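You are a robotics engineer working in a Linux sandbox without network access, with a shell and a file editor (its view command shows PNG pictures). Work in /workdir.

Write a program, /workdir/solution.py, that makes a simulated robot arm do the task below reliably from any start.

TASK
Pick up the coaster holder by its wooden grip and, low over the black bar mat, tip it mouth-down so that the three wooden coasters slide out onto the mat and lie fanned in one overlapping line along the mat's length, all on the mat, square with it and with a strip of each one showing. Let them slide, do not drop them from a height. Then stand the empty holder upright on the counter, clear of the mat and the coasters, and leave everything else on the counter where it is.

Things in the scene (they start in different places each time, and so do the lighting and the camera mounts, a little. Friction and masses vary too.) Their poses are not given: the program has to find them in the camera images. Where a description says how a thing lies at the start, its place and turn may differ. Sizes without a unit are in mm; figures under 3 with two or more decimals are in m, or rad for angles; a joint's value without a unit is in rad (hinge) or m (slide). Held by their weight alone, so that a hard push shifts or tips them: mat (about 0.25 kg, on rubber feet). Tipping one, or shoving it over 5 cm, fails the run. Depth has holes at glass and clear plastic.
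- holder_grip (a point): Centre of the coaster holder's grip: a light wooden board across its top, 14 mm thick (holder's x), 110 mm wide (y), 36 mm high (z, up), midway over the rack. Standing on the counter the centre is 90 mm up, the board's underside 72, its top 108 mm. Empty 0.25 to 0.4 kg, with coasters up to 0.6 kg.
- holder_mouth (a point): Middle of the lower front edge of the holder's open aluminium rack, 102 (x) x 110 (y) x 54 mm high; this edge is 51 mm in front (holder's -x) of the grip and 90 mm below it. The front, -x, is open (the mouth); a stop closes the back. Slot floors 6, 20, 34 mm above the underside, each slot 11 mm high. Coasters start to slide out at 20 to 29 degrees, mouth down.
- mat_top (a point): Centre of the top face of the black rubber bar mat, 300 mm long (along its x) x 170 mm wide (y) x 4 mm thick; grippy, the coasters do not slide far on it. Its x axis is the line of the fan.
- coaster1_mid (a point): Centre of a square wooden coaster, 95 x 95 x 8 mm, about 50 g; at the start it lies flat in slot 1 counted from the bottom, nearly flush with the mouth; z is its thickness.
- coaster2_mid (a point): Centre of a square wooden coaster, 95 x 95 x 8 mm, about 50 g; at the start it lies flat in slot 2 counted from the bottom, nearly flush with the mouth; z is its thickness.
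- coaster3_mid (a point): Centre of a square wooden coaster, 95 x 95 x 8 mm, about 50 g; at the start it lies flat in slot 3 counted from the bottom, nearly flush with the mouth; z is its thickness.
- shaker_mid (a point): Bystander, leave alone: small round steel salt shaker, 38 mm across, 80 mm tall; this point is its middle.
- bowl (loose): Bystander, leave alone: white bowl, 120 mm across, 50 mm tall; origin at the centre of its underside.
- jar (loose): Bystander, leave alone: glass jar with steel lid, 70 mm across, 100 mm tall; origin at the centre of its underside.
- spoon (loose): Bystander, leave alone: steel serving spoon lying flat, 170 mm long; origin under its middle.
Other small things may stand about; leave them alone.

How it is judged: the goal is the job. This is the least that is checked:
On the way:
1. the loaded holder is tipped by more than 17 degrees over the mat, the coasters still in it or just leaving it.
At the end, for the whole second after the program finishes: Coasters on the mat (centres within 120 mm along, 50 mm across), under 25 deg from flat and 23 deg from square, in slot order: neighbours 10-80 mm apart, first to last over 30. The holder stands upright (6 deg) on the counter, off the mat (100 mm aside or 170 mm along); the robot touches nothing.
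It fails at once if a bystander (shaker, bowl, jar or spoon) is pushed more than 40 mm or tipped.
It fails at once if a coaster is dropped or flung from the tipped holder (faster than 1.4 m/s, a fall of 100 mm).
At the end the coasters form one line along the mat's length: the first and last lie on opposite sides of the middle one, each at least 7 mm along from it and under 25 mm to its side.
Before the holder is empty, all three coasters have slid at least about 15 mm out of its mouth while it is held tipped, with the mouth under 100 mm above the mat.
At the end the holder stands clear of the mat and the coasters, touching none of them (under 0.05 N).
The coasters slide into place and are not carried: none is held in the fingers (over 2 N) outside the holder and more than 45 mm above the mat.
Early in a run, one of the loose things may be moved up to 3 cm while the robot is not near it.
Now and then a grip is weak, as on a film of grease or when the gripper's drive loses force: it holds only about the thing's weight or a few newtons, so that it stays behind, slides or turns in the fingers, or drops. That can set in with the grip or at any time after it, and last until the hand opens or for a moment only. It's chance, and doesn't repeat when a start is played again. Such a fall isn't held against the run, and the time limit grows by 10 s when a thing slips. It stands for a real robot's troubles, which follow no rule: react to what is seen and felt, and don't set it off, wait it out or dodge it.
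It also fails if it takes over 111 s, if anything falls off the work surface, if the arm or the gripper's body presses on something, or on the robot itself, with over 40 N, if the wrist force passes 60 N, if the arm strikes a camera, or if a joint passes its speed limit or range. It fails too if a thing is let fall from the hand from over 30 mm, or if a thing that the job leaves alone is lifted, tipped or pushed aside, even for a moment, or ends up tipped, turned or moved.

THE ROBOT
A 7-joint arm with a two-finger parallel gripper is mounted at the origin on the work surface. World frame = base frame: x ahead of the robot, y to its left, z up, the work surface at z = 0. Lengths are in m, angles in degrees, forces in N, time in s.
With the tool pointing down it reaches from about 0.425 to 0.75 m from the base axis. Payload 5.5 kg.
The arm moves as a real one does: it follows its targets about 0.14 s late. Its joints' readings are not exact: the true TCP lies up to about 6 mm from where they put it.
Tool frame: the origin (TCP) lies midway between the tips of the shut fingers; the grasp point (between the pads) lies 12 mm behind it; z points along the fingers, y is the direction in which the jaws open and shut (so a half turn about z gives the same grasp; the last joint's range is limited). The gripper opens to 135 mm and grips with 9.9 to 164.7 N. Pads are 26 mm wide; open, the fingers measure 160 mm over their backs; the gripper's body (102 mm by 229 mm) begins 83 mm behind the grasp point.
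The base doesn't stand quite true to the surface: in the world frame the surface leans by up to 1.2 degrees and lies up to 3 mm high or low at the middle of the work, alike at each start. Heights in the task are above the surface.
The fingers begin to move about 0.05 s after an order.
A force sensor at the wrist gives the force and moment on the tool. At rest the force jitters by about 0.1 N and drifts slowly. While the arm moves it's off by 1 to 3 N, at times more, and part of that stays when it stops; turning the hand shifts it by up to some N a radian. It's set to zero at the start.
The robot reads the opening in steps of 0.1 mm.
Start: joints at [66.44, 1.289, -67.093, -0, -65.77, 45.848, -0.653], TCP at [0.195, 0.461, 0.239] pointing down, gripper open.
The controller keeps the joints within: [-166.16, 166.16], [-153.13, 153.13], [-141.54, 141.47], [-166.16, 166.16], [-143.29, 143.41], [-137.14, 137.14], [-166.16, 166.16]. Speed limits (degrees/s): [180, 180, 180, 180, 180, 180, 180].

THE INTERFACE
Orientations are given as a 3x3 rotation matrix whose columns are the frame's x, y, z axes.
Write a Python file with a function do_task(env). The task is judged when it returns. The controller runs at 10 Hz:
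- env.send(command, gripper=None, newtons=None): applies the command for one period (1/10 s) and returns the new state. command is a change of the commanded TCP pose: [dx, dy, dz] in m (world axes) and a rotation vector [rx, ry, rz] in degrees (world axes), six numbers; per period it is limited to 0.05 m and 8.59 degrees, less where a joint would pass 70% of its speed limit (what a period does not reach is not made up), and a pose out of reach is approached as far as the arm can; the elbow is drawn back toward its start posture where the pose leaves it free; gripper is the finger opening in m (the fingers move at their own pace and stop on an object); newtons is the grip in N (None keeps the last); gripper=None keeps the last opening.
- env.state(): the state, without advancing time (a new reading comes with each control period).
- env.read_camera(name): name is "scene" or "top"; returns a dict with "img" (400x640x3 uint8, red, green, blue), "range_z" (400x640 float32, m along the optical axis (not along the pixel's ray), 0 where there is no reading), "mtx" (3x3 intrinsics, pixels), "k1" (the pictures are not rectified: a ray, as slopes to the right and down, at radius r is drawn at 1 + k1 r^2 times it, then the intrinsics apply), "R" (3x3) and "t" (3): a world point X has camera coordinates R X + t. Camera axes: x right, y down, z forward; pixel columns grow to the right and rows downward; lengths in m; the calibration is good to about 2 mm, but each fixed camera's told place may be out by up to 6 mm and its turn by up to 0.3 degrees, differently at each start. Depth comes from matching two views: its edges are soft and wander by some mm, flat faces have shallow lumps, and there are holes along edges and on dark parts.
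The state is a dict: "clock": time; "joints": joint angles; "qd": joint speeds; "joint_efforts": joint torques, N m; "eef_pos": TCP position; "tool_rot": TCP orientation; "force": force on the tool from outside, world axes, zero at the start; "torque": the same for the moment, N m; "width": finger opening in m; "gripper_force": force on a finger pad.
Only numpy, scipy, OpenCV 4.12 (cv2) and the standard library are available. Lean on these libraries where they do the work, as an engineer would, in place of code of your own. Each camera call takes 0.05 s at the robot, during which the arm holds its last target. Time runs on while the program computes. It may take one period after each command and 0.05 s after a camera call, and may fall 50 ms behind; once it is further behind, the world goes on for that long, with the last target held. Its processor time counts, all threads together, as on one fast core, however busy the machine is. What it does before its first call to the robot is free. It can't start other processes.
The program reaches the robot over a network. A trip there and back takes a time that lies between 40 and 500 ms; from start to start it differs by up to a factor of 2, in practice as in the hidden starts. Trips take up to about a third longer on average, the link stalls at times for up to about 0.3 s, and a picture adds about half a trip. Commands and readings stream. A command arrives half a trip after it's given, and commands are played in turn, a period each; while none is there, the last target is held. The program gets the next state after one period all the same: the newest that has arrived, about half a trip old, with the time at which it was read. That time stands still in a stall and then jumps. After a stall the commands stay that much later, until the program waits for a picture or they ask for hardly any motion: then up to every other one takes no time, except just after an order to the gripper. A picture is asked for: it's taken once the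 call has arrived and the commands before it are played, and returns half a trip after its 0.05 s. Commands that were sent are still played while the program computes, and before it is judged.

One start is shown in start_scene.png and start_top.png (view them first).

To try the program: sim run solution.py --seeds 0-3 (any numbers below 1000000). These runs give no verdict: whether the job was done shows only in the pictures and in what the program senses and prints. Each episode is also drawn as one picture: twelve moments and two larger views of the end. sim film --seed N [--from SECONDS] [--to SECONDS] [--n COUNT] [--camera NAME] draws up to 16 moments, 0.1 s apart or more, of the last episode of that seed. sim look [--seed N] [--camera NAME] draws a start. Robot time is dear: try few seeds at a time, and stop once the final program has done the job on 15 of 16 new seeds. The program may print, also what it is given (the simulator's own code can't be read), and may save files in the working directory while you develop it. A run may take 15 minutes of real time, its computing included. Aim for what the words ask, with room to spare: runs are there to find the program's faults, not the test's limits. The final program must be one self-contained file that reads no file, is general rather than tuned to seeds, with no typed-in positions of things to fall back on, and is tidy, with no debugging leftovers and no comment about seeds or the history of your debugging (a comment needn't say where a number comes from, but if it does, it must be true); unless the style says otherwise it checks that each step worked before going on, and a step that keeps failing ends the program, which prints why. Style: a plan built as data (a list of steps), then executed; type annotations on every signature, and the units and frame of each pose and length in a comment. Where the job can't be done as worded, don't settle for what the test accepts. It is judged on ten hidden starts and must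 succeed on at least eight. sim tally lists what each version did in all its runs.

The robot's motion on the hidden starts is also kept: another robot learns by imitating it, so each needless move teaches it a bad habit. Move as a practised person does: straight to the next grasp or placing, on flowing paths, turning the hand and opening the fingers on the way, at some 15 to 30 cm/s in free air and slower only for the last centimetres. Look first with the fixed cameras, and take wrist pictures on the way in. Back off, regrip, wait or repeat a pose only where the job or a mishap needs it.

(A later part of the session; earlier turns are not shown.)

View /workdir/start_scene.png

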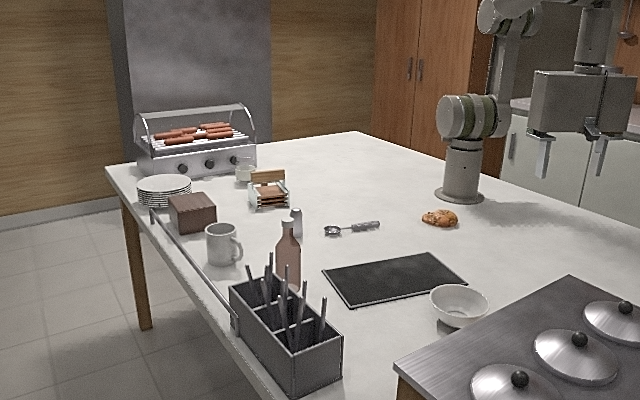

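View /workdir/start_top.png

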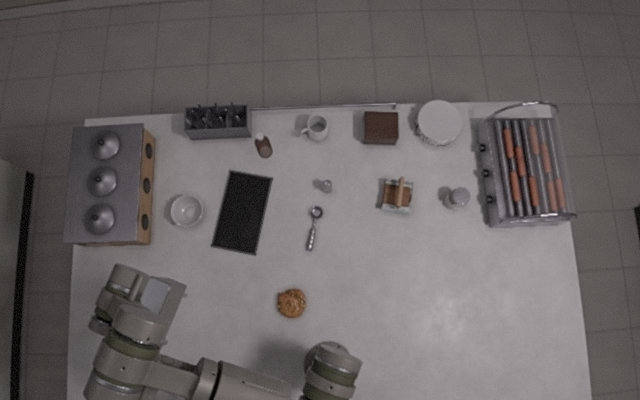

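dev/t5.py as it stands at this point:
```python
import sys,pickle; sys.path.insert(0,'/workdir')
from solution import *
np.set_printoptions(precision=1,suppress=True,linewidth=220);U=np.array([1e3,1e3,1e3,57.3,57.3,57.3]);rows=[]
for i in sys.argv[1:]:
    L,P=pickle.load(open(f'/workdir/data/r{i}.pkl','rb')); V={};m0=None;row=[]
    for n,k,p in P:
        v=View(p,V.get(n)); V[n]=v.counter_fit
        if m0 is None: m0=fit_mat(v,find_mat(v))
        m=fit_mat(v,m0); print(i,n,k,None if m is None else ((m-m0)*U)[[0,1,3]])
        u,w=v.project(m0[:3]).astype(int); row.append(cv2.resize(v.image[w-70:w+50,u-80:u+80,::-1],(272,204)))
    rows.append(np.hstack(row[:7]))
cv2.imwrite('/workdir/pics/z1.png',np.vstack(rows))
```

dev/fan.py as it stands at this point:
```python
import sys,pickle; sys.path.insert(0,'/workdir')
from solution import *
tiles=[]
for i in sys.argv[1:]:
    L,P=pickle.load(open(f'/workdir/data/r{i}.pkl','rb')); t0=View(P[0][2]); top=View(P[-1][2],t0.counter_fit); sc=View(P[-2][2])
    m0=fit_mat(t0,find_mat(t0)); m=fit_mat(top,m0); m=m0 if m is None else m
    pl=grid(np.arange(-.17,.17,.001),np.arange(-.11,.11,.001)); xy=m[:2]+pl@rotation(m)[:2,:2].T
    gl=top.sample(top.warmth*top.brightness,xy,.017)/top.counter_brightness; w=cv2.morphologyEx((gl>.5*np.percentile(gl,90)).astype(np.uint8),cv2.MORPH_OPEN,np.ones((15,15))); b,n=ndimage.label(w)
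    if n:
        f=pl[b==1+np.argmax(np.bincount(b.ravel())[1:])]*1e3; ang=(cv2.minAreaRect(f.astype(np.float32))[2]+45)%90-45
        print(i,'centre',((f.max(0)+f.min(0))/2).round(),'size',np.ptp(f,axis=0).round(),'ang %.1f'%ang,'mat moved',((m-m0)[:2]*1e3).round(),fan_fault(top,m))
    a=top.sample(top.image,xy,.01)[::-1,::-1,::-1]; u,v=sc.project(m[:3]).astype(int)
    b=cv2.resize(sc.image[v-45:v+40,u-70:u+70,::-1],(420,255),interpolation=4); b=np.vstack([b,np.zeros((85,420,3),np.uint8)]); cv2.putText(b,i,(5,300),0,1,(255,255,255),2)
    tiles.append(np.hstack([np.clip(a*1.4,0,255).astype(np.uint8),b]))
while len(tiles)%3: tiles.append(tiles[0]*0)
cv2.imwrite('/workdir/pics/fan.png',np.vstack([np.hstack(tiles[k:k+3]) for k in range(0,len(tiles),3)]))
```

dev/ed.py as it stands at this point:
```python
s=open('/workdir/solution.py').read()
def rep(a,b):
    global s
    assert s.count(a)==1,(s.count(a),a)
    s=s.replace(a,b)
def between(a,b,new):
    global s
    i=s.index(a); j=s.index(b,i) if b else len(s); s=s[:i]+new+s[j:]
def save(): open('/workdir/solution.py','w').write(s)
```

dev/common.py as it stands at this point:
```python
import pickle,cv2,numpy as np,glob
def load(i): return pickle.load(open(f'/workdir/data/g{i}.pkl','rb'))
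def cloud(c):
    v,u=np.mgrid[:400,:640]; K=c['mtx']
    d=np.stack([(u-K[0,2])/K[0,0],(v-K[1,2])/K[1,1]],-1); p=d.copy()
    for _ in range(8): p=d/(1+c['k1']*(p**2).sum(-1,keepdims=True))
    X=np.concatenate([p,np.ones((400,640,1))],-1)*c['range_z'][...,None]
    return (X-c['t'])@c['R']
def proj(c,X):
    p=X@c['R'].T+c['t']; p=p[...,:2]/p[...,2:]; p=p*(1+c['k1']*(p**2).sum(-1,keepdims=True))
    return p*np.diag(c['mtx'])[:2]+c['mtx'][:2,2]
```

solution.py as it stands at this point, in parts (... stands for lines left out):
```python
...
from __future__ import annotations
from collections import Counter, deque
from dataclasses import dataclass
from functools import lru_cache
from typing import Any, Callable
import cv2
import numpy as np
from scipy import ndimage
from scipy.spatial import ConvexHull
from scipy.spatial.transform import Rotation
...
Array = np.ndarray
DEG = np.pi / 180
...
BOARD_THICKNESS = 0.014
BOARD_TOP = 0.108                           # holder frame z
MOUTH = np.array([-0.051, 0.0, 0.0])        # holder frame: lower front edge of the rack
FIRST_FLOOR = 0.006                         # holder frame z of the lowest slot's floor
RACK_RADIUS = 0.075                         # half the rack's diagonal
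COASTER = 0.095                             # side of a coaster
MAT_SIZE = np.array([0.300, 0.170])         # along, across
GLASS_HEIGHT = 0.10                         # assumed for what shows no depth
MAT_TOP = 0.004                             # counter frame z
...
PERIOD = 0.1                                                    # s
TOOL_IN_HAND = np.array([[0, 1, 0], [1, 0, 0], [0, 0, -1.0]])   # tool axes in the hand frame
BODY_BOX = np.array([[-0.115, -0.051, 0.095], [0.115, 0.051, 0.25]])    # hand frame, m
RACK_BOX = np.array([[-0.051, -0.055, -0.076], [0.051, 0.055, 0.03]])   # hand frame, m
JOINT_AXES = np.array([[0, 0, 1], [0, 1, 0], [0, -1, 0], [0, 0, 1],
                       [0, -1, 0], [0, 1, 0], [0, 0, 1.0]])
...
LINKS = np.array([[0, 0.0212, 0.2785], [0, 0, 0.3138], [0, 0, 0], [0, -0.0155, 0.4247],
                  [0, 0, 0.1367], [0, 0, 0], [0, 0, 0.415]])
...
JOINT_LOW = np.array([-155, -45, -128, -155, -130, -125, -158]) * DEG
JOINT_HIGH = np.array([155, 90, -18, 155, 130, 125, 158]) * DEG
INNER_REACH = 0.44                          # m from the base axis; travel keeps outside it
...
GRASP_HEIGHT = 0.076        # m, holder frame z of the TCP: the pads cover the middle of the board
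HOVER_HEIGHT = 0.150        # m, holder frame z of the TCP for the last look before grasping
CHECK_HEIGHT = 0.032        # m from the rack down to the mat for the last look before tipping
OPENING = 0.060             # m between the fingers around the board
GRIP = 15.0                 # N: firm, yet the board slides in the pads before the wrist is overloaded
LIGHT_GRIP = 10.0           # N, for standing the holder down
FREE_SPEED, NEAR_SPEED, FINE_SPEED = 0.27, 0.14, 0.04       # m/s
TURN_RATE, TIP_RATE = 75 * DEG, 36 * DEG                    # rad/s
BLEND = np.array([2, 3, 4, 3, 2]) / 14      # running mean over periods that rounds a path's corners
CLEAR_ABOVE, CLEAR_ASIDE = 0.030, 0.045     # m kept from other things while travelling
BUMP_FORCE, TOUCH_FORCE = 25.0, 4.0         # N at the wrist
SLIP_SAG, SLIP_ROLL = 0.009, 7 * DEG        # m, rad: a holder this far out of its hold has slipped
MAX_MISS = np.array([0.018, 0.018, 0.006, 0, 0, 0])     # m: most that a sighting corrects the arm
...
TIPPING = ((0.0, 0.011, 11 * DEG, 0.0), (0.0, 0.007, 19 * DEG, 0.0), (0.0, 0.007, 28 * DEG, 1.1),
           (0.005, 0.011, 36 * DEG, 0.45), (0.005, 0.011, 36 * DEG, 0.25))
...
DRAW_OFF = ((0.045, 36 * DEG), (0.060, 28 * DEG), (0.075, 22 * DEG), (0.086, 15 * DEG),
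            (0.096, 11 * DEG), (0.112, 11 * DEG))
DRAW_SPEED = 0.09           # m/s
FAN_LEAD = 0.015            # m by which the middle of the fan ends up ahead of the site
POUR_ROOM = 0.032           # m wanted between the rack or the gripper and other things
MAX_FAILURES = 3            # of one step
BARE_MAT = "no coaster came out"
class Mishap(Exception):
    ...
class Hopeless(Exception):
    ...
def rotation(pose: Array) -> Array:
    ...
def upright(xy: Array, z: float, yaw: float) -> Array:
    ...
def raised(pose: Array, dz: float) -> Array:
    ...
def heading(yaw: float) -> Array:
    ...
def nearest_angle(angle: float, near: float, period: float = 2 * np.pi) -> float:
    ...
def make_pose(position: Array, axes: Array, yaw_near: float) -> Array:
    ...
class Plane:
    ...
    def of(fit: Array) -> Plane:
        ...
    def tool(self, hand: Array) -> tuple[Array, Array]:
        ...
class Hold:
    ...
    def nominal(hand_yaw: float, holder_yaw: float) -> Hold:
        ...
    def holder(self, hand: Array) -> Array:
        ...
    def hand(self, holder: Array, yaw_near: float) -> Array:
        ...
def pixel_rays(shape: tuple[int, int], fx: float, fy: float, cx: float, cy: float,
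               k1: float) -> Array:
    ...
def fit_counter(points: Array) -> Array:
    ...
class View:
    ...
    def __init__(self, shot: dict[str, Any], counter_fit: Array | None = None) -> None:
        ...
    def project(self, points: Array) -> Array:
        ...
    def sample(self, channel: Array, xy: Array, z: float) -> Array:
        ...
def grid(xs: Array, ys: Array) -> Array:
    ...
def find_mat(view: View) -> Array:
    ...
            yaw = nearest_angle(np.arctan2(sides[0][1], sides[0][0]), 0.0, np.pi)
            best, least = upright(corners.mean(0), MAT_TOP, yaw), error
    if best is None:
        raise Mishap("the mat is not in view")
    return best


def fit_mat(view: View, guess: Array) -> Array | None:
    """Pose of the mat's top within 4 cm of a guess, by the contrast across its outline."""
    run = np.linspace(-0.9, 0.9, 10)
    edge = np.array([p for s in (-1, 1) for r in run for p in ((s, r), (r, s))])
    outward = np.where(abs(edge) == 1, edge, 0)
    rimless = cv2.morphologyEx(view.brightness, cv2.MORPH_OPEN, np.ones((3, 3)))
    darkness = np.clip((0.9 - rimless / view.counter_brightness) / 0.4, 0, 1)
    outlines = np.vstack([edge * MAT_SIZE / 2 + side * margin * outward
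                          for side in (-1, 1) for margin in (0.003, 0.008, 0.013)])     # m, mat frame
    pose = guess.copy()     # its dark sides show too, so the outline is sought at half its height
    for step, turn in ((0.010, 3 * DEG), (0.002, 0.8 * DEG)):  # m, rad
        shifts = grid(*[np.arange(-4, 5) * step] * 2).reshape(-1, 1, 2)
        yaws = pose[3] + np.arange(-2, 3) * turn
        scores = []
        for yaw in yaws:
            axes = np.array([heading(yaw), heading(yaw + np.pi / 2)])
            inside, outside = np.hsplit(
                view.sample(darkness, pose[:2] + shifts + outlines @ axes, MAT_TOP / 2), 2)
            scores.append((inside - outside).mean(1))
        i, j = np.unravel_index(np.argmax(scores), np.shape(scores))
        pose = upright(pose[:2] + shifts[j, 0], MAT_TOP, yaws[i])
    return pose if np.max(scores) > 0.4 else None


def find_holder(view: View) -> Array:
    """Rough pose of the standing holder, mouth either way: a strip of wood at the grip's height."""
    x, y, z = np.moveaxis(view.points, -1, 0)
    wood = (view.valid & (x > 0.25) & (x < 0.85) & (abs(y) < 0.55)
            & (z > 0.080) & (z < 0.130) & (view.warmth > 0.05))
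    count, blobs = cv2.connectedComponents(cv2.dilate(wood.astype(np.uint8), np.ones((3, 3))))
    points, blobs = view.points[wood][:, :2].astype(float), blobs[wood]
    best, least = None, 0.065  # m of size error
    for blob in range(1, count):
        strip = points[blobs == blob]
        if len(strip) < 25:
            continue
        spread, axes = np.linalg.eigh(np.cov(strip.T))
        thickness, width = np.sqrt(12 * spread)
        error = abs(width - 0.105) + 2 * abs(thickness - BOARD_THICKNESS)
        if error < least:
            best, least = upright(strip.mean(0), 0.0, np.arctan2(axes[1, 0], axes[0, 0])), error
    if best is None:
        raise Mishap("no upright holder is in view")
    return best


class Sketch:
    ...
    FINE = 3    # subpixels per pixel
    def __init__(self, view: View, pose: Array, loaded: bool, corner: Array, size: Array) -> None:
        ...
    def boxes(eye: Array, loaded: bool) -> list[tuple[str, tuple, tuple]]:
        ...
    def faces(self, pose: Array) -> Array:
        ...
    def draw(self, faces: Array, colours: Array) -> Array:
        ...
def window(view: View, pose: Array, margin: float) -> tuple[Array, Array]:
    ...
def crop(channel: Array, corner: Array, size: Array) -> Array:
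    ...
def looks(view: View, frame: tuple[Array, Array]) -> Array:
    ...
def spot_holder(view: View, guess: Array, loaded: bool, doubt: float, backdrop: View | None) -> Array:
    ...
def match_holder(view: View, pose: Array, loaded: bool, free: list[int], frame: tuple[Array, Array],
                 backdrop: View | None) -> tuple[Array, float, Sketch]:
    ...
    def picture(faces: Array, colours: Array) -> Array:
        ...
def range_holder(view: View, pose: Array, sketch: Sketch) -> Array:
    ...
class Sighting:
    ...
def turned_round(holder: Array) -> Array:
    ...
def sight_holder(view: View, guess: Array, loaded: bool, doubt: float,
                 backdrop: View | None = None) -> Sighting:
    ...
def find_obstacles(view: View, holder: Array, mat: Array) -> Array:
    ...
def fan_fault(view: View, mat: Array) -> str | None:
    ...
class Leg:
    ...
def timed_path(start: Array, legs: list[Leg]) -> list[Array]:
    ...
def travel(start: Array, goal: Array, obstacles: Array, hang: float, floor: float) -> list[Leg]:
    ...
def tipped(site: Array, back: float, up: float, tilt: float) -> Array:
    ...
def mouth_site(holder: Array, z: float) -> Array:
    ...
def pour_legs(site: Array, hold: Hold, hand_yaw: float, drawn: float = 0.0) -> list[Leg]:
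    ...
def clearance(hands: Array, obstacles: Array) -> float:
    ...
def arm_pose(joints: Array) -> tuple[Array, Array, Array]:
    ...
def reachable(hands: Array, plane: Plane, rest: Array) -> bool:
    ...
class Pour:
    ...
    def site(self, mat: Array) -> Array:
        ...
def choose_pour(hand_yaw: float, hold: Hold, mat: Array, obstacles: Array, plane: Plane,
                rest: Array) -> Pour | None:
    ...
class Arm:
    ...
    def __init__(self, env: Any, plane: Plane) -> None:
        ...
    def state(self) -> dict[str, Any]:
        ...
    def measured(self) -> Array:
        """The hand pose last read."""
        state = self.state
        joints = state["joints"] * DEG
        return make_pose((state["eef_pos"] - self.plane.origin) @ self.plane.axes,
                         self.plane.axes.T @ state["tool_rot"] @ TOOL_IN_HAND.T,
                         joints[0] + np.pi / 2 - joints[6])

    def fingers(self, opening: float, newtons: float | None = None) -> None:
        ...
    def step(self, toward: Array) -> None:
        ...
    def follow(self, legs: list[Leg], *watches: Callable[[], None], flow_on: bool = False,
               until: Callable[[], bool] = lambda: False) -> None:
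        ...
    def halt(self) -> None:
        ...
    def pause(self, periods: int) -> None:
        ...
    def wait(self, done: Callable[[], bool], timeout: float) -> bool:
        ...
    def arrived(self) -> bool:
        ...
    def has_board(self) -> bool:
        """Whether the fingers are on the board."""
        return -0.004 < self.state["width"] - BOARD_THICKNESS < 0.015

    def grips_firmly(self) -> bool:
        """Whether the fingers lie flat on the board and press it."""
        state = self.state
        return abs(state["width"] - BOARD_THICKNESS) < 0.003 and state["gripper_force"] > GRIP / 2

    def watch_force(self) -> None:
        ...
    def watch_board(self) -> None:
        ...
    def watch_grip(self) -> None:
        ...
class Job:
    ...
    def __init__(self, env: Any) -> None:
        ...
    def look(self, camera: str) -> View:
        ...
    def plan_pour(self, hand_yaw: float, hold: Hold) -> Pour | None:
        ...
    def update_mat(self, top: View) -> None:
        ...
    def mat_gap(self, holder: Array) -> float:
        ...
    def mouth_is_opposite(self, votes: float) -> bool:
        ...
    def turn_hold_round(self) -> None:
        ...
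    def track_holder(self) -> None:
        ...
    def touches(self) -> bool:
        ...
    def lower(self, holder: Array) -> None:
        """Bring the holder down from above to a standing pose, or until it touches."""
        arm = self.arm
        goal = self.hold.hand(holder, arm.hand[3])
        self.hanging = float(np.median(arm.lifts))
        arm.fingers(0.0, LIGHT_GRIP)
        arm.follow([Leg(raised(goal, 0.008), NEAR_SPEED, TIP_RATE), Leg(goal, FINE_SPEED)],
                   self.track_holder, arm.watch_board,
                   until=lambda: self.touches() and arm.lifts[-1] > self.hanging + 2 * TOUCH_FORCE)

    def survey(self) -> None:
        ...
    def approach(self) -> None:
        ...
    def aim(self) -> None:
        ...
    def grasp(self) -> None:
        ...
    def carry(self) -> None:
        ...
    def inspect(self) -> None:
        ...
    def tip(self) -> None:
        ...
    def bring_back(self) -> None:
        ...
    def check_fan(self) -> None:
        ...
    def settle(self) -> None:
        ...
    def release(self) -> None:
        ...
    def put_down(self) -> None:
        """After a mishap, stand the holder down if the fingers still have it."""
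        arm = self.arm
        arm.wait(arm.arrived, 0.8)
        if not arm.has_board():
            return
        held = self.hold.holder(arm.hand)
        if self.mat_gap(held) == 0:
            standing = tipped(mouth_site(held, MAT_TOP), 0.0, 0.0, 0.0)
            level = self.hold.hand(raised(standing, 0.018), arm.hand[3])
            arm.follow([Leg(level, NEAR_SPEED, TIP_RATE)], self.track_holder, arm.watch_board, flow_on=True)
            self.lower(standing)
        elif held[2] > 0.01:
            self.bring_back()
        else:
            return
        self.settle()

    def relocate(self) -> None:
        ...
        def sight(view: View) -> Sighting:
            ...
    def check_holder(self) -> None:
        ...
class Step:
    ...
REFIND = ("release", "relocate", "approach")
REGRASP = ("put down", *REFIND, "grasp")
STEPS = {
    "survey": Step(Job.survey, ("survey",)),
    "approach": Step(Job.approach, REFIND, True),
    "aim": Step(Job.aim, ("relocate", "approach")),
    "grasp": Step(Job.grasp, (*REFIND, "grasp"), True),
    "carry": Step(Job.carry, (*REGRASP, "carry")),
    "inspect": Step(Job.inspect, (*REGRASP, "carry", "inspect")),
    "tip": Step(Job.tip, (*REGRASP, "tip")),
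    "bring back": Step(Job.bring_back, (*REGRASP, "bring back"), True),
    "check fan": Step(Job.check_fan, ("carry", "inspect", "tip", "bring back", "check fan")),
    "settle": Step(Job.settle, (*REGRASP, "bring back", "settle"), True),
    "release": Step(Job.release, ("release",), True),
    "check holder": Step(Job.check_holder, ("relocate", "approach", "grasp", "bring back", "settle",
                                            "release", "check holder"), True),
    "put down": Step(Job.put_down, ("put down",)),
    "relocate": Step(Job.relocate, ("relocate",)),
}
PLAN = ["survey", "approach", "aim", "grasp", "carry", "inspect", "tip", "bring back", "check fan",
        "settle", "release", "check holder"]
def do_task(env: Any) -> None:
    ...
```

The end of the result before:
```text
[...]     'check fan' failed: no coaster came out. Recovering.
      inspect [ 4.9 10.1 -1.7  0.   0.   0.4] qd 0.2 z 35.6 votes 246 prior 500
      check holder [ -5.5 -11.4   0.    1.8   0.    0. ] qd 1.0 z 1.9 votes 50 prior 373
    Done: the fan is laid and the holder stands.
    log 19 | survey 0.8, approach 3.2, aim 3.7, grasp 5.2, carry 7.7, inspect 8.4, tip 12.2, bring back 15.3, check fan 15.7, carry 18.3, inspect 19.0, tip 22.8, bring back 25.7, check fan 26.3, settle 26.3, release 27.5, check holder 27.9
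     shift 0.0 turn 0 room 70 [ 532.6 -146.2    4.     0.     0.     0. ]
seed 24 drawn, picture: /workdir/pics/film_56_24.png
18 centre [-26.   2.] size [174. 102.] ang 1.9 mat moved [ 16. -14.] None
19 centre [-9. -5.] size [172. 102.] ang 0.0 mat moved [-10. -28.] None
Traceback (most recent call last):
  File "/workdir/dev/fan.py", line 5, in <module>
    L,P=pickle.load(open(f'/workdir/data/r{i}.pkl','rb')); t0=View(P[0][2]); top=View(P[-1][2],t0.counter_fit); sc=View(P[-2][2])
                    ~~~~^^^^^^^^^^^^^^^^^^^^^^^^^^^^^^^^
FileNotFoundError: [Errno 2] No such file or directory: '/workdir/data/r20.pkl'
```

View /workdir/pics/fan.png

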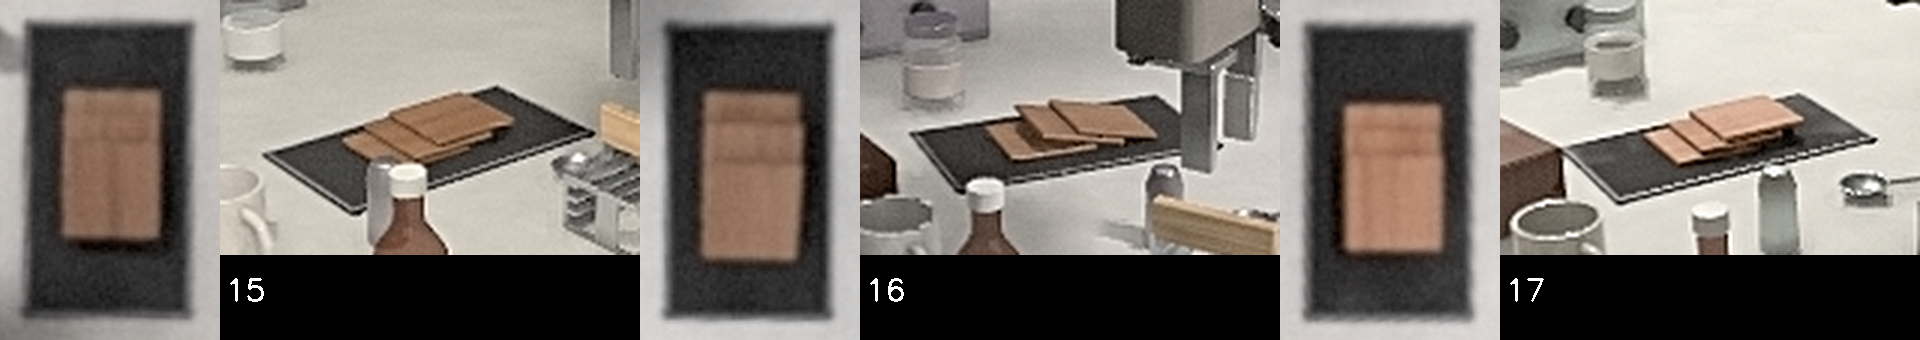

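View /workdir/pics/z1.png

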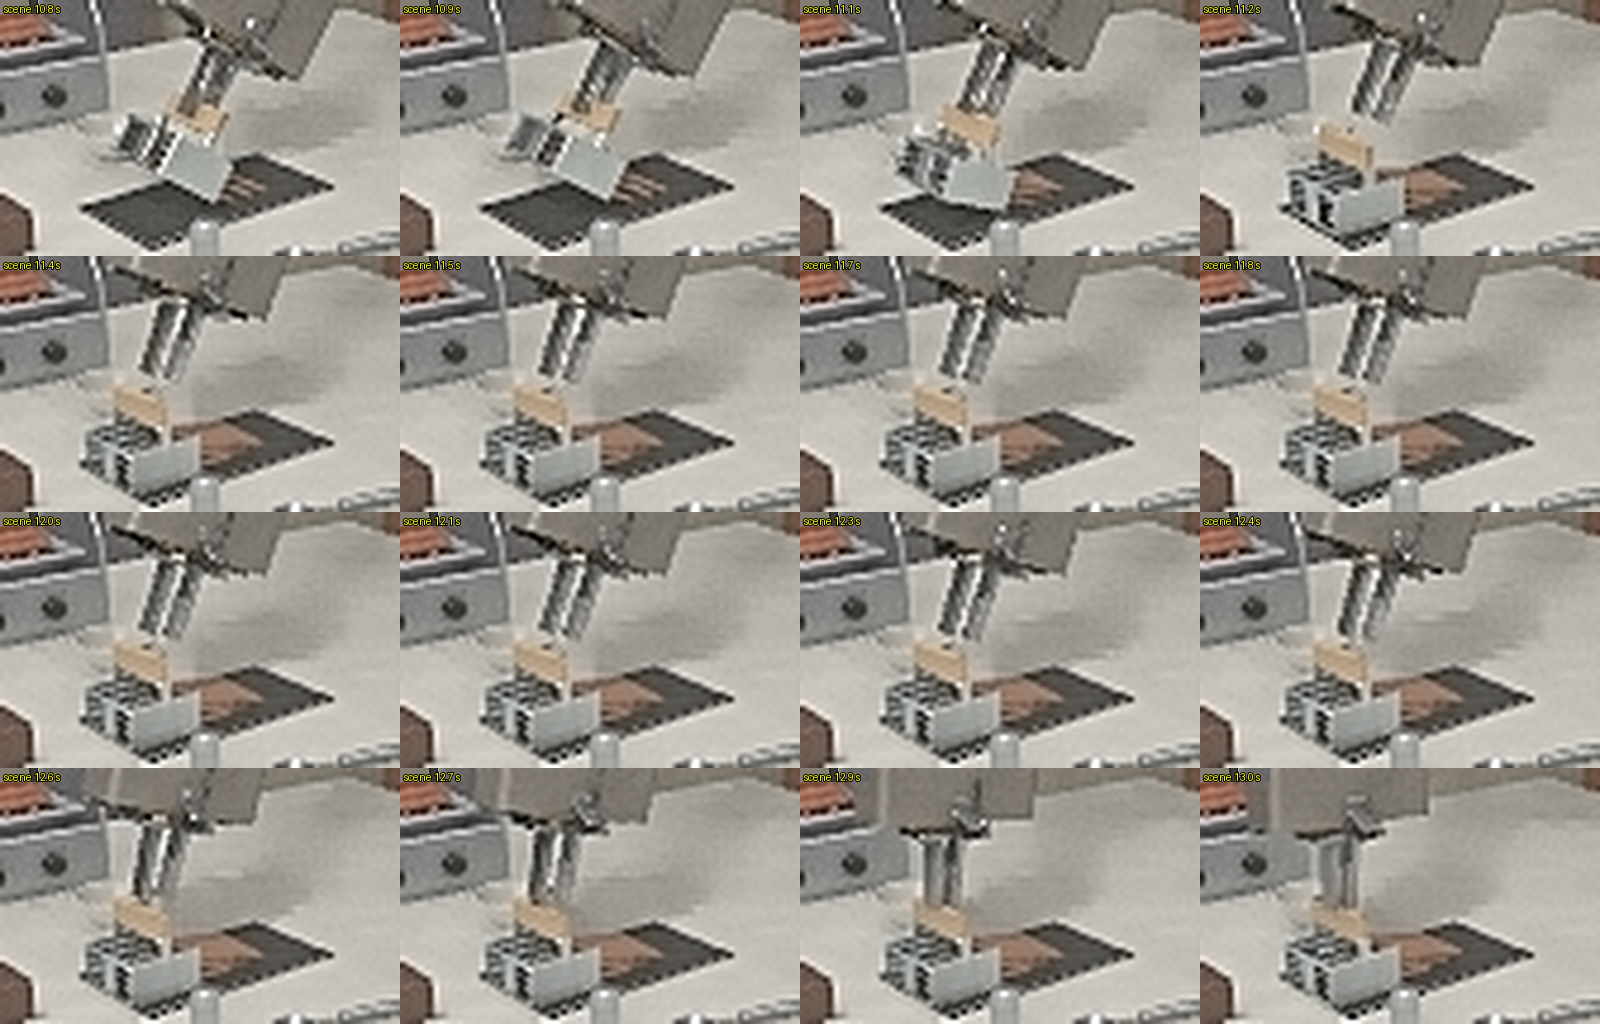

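```bash
cd /workdir; python3 dev/t5.py 18; python3 dev/fan.py 18 19; python3 - <<'E'
import sys,pickle; sys.path.insert(0,'/workdir')
from solution import *
np.set_printoptions(precision=1,suppress=True,linewidth=220)
for i in range(5,20):
    L,P=pickle.load(open(f'/workdir/data/r{i}.pkl','rb'))
    class Env:
        k=0;s=L[0][0]
        def state(s): return s.s
        def read_camera(s,n): s.k+=1; return P[s.k-1][2]
    e=Env();j=Job(e);j.survey();j.aim(); m0=j.mat.copy(); j.update_mat(j.look('top')); v=j.look('scene'); m=fit_mat(v,j.mat+j.scene_bias); m2=fit_mat(j.backdrop,j.mat+j.scene_bias)
    g=np.array([s['gripper_force'] for s,_,_ in L]);w=np.array([s['width'] for s,_,_ in L])
    print(i,(j.mat-m0)[:2]*1e3,j.scene_bias[:2]*1e3,[None if k is None else (k-j.scene_bias-j.mat)[:2]*1e3 for k in (m,m2)],g[w>.03].max(),g[w<.005][:4])
E
```

View /workdir/pics/z1.png

```text
18 top 0 [0. 0. 0.]
18 scene 0 [4. 0. 0.]
18 scene 36 [ 18.  -12.   -0.8]
18 top 47 [ 16. -12.   0.]
18 scene 73 [ 24. -12.   0.]
18 scene 176 [ 18.  -12.   -0.8]
18 top 200 [ 16.  -14.   -0.8]
18 top 270 [ 16. -14.   0.]
18 scene 285 [ 18.  -12.   -0.8]
18 scene 285 [ 18.  -12.   -0.8]
18 top 285 [ 16.  -14.   -0.8]
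18 centre [-26.   2.] size [174. 102.] ang 1.9 mat moved [ 16. -14.] None
19 centre [-9. -5.] size [172. 102.] ang 0.0 mat moved [-10. -28.] None
5 [22.  8.] [-4.3  1.1] [None, array([0., 0.])] 0.0 []
6 [ 16. -26.] [-2.2 -4.1] [array([-2.,  2.]), array([-2.,  2.])] 0.0 []
7 [22. -6.] [4.1 2.4] [None, array([0., 0.])] 0.0 []
8 [-10.  28.] [ 1.8 -0.9] [array([8., 4.]), array([8., 2.])] 0.0 []
9 [ 12. -26.] [-1.8  3.8] [array([4., 0.]), array([4., 0.])] 0.0 []
10 [ -8. -26.] [-3.   1.7] [array([ 0., -6.]), array([ 0., -6.])] 0.0 []
11 [22.  8.] [-4.3  1.1] [None, array([0., 0.])] 0.0 []
12 [-10.  28.] [ 1.8 -0.9] [array([8., 4.]), array([8., 2.])] 0.0 []
13 [ 12. -26.] [-1.8  3.8] [array([4., 0.]), array([4., 0.])] 0.0 []
14 [22. -6.] [4.1 2.4] [None, array([0., 0.])] 0.0 []
15 [20. -8.] [1.6 4.1] [array([2., 0.]), array([2., 0.])] 0.0 [0. 0. 0. 0.]
16 [-24.  12.] [ 2.2 -1.6] [array([  0., -28.]), array([ 28., -14.])] 0.0 [0. 0. 0. 0.]
17 [ -8. -18.] [2.7 5.1] [array([0., 6.]), array([0., 6.])] 0.0 []
18 [ 16. -12.] [-2.1 -0.4] [array([14.,  0.]), array([6., 0.])] 0.0 [0. 0. 0. 0.]
19 [-10. -28.] [ 4.6 -2.2] [array([0., 6.]), array([0., 4.])] 0.0 []
```

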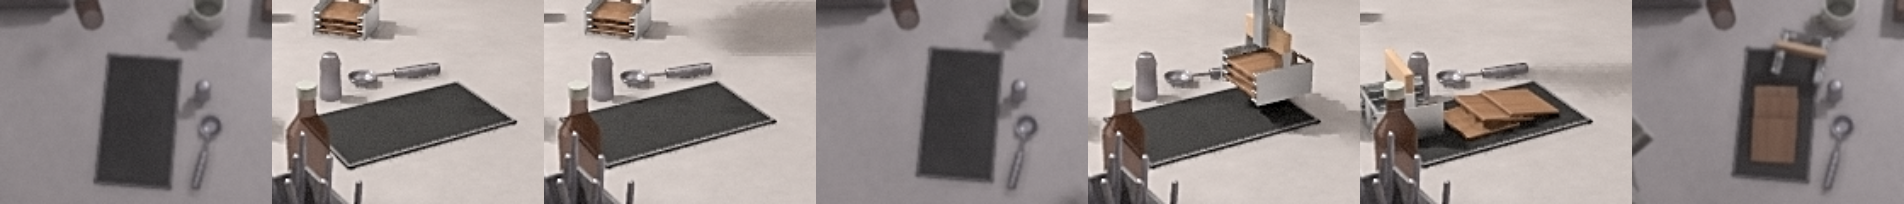

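```bash
cd /workdir; cat > dev/when.py <<'E'
import cv2,numpy as np,subprocess,sys
for seed in sys.argv[1:]:
    o=subprocess.run(['sim','film','--seed',seed,'--from','0','--to','6','--n','16','--camera','top'],capture_output=True,text=True).stdout; im=cv2.imread(o.split()[-1],0)
    H,W=im.shape[0]//4,im.shape[1]//4; F=[cv2.blur(im[r*H:(r+1)*H,c*W:(c+1)*W].astype(np.float32),(2,2)) for r in range(4) for c in range(4)]
    k=cv2.blur(F[0],(15,31)); k[:int(H*.4)]=255;k[int(H*.65):]=255;k[:,:int(W*.28)]=255;k[:,int(W*.68):]=255; v,u=np.unravel_index(k.argmin(),k.shape)
    t=F[0][v-27:v+27,u-17:u+17]; out=[]
    for f in F:
        _,m,_,p=cv2.minMaxLoc(cv2.matchTemplate(f[v-35:v+35,u-25:u+25],t,cv2.TM_CCOEFF_NORMED)); out.append('%d,%d'%(p[0]-8,p[1]-8) if m>.8 else '?')
    print(seed,' '.join('%5s'%o for o in out))
E
echo "t step 0.4"; python3 dev/when.py 0 2 3 4 5 9 13 14 16 21 22 24 25 27 29
```

```text
t step 0.4
0   0,0   0,0   0,0   0,0   0,0   0,0   0,0     ?     ?   0,0   2,0   2,0   2,0   2,0   2,0   2,0
2   0,0   0,0   0,0   0,0   0,0   0,0 -1,-2     ?     ? -2,-2 -1,-2 -1,-2 -1,-2 -1,-2 -1,-2 -1,-2
3   0,0   0,0   0,0   0,0   0,0   0,0   0,0   0,0  1,-3  1,-2  1,-2  1,-2  1,-2  1,-2  1,-2  1,-2
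4   0,0   0,0   0,0   0,0   0,0   0,0   0,0   0,0     ?  1,-2  1,-2  1,-2  1,-2  1,-2  1,-2  1,-2
5   0,0   0,0   0,0   0,0   0,0   0,0   0,0   0,0   0,0   0,0   0,0   0,0   0,0  -1,3  -1,3  -1,3
9   0,0   0,0   0,0   0,0   0,0   0,0 -1,-2 -1,-2 -1,-2 -1,-2 -1,-2 -1,-2 -1,-2 -1,-2 -1,-2 -1,-2
13   0,0   0,0   0,0   0,0   0,0   3,1   3,1   3,1   3,1   3,1   3,1   3,1   3,1   3,1   3,1   3,1
14   0,0   0,0   0,0   0,0   0,0   0,0   0,0   0,0   0,0  1,-2  1,-2  1,-2  1,-2  1,-2  1,-2  1,-2
16   0,0   0,0   0,0   0,0   0,0   0,0   2,1   2,1   2,1   2,1   2,1   2,1   2,1   2,1   2,1   2,1
21   0,0   0,0   0,0   0,0   0,0   0,0   0,0   0,0   0,0   0,0  3,-2  3,-2  3,-2  3,-2  3,-2  3,-2
22   0,0   0,0   0,0   0,0   0,0   0,0   0,0   0,0   0,0   0,0   0,0   0,0  1,-2  1,-2  1,-2  1,-2
24   0,0   0,0   0,0   0,0   0,0   0,0   0,0   4,2   4,1   4,1   4,1   4,1   4,1   4,1   4,1   4,1
25   0,0   0,0   0,0   0,0   0,0   0,0   0,0   0,0     ?     ?   0,0   0,0  2,-2  2,-2  2,-2  2,-2
27   0,0   0,0   0,0   0,0   0,0  3,-1  3,-1  3,-1  3,-1  3,-1  3,-1  3,-1  3,-1  3,-1  3,-1  3,-1
29   0,0   0,0   0,0   0,0   0,0   0,0   0,0     ?     ?     ?   0,0  -4,1  -4,1  -4,1  -4,1  -4,1
```

```bash
cd /workdir/dev; python3 - <<'E'
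from ed import *
between("def fit_mat","def find_holder",'''def fit_mat(view: View, guess: Array) -> Array | None:
    """Pose of the mat's top within 4 cm of a guess, by the contrast across its visible outline."""
    edge = np.array([(along, side) for side in (-1, 1) for along in np.linspace(-0.92, 0.92, 12)]
                    + [(end, across) for end in (-1, 1) for across in np.linspace(-0.88, 0.88, 8)])
    outward = np.where(abs(edge) == 1, edge, 0)
    outlines = np.vstack([edge * MAT_SIZE / 2 + side * margin * outward
                          for side in (-1, 1) for margin in (0.003, 0.008, 0.013)])     # m, mat frame
    on_ends = np.tile(outward[:, 0] != 0, 3)
    rimless = cv2.morphologyEx(view.brightness, cv2.MORPH_OPEN, np.ones((3, 3)))
    low = (view.valid & (view.points[..., 2] < 0.016)).astype(np.float32)
    layers = np.dstack([np.log(rimless), cv2.morphologyEx(low, cv2.MORPH_CLOSE, np.ones((3, 3)))])
    pose = guess            # its dark sides show too, so the outline is sought at half its height
    for step, turn in ((0.010, 3 * DEG), (0.002, 0.8 * DEG)):  # m, rad
        shifts = grid(*[np.arange(-4, 5) * step] * 2).reshape(-1, 2)
        poses = [(xy, yaw) for yaw in pose[3] + np.arange(-2, 3) * turn for xy in pose[:2] + shifts]
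        places = np.vstack([pose[:2] + shifts[:, None] + outlines @ [heading(yaw), heading(yaw + np.pi / 2)]
                            for _, yaw in poses[::len(shifts)]])
        inside, outside = np.hsplit(view.sample(layers, places, MAT_TOP / 2), 2)
        votes = np.clip(outside[..., 0] - inside[..., 0], 0, 0.9) * inside[..., 1] * outside[..., 1]
        best = np.argmax(votes.sum(1))
        pose = upright(poses[best][0], MAT_TOP, poses[best][1])
    return pose if min(votes[best, on_ends].mean(), votes[best, ~on_ends].mean()) > 0.14 else None


''')
rep("return -0.004 < self.state[\"width\"] - BOARD_THICKNESS < 0.015","state = self.state\n        return -0.004 < state[\"width\"] - BOARD_THICKNESS < 0.015 and state[\"gripper_force\"] > 0.1")
rep('''            arm.follow([Leg(level, NEAR_SPEED, TIP_RATE)], self.track_holder, arm.watch_board, flow_on=True)
''','''            arm.fingers(0.0, LIGHT_GRIP)
            arm.follow([Leg(level, NEAR_SPEED, TIP_RATE)], self.track_holder, arm.watch_board,
                       arm.watch_force, flow_on=True)
''')
save()
E
cat > t8.py <<'E'
import sys,pickle,time; sys.path.insert(0,'/workdir')
from solution import *
from common import load
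np.set_printoptions(precision=0,suppress=True,linewidth=220)
def f(v,m,b):
    o=[]
    for d in([0,0],[.025,.015],[-.012,-.027]):
        k=fit_mat(v,m+b+np.pad(d,(0,4))); o.append('None' if k is None else str(((k-b-m)*[1e3,1e3,0,57,0,0])[[0,1,3]]))
    return ' '.join('%-16s'%x for x in o)
for i in range(5,20):
    L,P=pickle.load(open(f'/workdir/data/r{i}.pkl','rb'))
    class Env:
        k=0;s=L[0][0]
        def state(s): return s.s
        def read_camera(s,n): s.k+=1; return P[s.k-1][2]
    e=Env();j=Job(e);j.survey();j.aim(); j.update_mat(j.look('top')); v=j.look('scene'); t=time.time()
    print(i,f(v,j.mat,j.scene_bias),'| top end',f(View(P[-1][2]),j.mat,-j.scene_bias),round((time.time()-t)/6,3))
for i in range(34):
    g=load(i)
    class Env:
        def state(s): return g['s']
        def read_camera(s,n): return g[n][0]
    j=Job(Env());j.survey(); print('g',i,f(j.look('scene'),j.mat,j.scene_bias))
E
OMP_NUM_THREADS=1 python3 t8.py
```

```text
5 [0. 2. 0.]       [3. 1. 1.]       [0. 1. 0.]       | top end [-2. -2.  1.]    [-1. -1.  0.]    [ 0. -1.  0.]    0.021
6 [2. 2. 1.]       [1. 1. 1.]       [2. 1. 1.]       | top end [0. 0. 0.]       [1. 1. 0.]       [0. 1. 0.]       0.02
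7 [-4.  2. -2.]    [-3.  1. -2.]    [-4.  1. -1.]    | top end [0. 0. 0.]       [-1.  1. -1.]    [0. 1. 0.]       0.023
8 [6. 4. 0.]       [5. 3. 0.]       [6. 3. 0.]       | top end [0. 0. 0.]       [-1.  1.  0.]    [0. 1. 0.]       0.021
9 [ 4. -2. -1.]    [ 3. -1. -1.]    [ 4. -1. -1.]    | top end [ 0.  0. -1.]    [-1.  1. -1.]    [ 0.  1. -1.]    0.021
10 [ 0. -2.  0.]    [-1. -3. -1.]    [ 0. -3.  0.]    | top end [0. 0. 0.]       [-1.  1.  0.]    [0. 1. 0.]       0.022
11 [0. 2. 0.]       [-1.  1.  0.]    [0. 3. 0.]       | top end [ 0. -2. -1.]    [ 1. -1.  0.]    [ 0. -1.  0.]    0.021
12 [6. 4. 0.]       [5. 3. 0.]       [6. 3. 0.]       | top end [0. 0. 0.]       [-1.  1.  0.]    [0. 1. 0.]       0.022
13 [2. 2. 1.]       [ 3. -1.  0.]    [2. 3. 1.]       | top end [0. 0. 0.]       [-1.  1.  0.]    [0. 1. 0.]       0.019
14 [-2.  2. -1.]    [-1.  1. -1.]    [-2.  1. -1.]    | top end [ 0.  0. -1.]    [-1.  1. -1.]    [ 0.  1. -1.]    0.019
15 [2. 2. 0.]       [3. 1. 0.]       [2. 1. 0.]       | top end [ 0.  0. -1.]    [-1.  1.  0.]    [0. 1. 0.]       0.022
16 [  2. -26.   0.] [  3. -25.   1.] [  2. -25.   0.] | top end [  0. -24.   0.] [ -1. -23.  -1.] [  0. -23.  -1.] 0.019
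17 [-2.  6.  0.]    [-1.  7.  0.]    [0. 7. 0.]       | top end [2. 0. 0.]       [1. 1. 0.]       [2. 1. 0.]       0.019
18 [ 4.  2. -1.]    [ 5.  3. -1.]    [ 4.  3. -1.]    | top end [ 0.  0. -1.]    [-1.  1. -1.]    [ 0.  1. -1.]    0.02
19 [ 0.  4. -1.]    [ 1.  5. -1.]    [ 0.  5. -2.]    | top end [ 0.  0. -1.]    [-1.  1.  0.]    [0. 1. 0.]       0.019
g 0 [2. 2. 1.]       [1. 3. 1.]       [0. 3. 1.]      
g 1 [-2.  0.  0.]    [-3. -1.  0.]    [-2. -1.  0.]   
g 2 [0. 2. 0.]       [-1.  3.  0.]    [0. 3. 0.]      
g 3 [0. 2. 1.]       [1. 1. 0.]       [2. 1. 0.]      
g 4 [-2. -2.  0.]    [-1. -3.  0.]    [-2. -3.  0.]   
g 5 [ 4.  0. -1.]    [ 3. -1. -1.]    [ 4. -1. -1.]   
g 6 [0. 0. 0.]       [-1.  1.  0.]    [0. 1. 0.]      
g 7 [-4.  0.  0.]    [-3.  1.  1.]    [-4.  1.  1.]   
g 8 [-2. -2.  0.]    [-1. -3.  0.]    [-2. -3.  0.]   
g 9 [0. 2. 1.]       [1. 3. 1.]       [2. 1. 0.]      
g 10 [-2. -2.  0.]    [-3. -1.  0.]    [-2. -1.  0.]   
g 11 [0. 0. 1.]       [-1. -1.  1.]    [ 0. -1.  1.]   
g 12 [ 0. -4. -1.]    [-1. -3. -1.]    [ 0. -5. -1.]   
g 13 [-2.  2.  0.]    [-1.  3.  0.]    [-2.  1.  0.]   
g 14 [0. 0. 0.]       [-1. -1. -1.]    [0. 1. 0.]      
g 15 [2. 8. 1.]       [1. 9. 1.]       [2. 7. 1.]      
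g 16 [2. 2. 0.]       [1. 1. 0.]       [2. 1. 0.]      
g 17 [-2.  6.  1.]    [-1.  5.  1.]    [-2.  5.  0.]   
g 18 [-2. -4. -1.]    [-3. -3.  0.]    [-2. -3.  0.]   
g 19 [ 2. -2. -1.]    [ 1. -1. -1.]    [ 0. -1. -1.]   
g 20 [-4.  4.  0.]    [-3.  5.  0.]    [-4.  5.  0.]   
g 21 [-2.  4.  0.]    [-1.  3.  0.]    [-2.  3.  0.]   
g 22 [ 0. -2.  0.]    [-1. -1.  0.]    [ 0. -1.  0.]   
g 23 [0. 2. 0.]       [1. 1. 0.]       [0. 1. 0.]      
g 24 [4. 4. 0.]       [3. 5. 0.]       [4. 5. 0.]      
g 25 [6. 2. 0.]       [7. 1. 0.]       [6. 1. 0.]      
g 26 [2. 0. 1.]       [1. 1. 1.]       [2. 1. 1.]      
g 27 [ 4. -2.  0.]    [ 3. -1.  0.]    [ 4. -1.  0.]   
g 28 [ 0. -2.  0.]    [-1. -1.  0.]    [ 0. -1. -1.]   
g 29 [8. 2. 0.]       [ 7.  1. -1.]    [ 8.  1. -1.]   
g 30 [ 0.  0. -1.]    [1. 1. 0.]       [0. 1. 0.]      
g 31 [-2.  0.  1.]    [-1.  1.  1.]    [-2. -1.  1.]   
g 32 [2. 2. 0.]       [1. 1. 0.]       [2. 1. 0.]      
g 33 [-2. -2. -1.]    [-1. -1. -1.]    [-2. -3. -1.]
```

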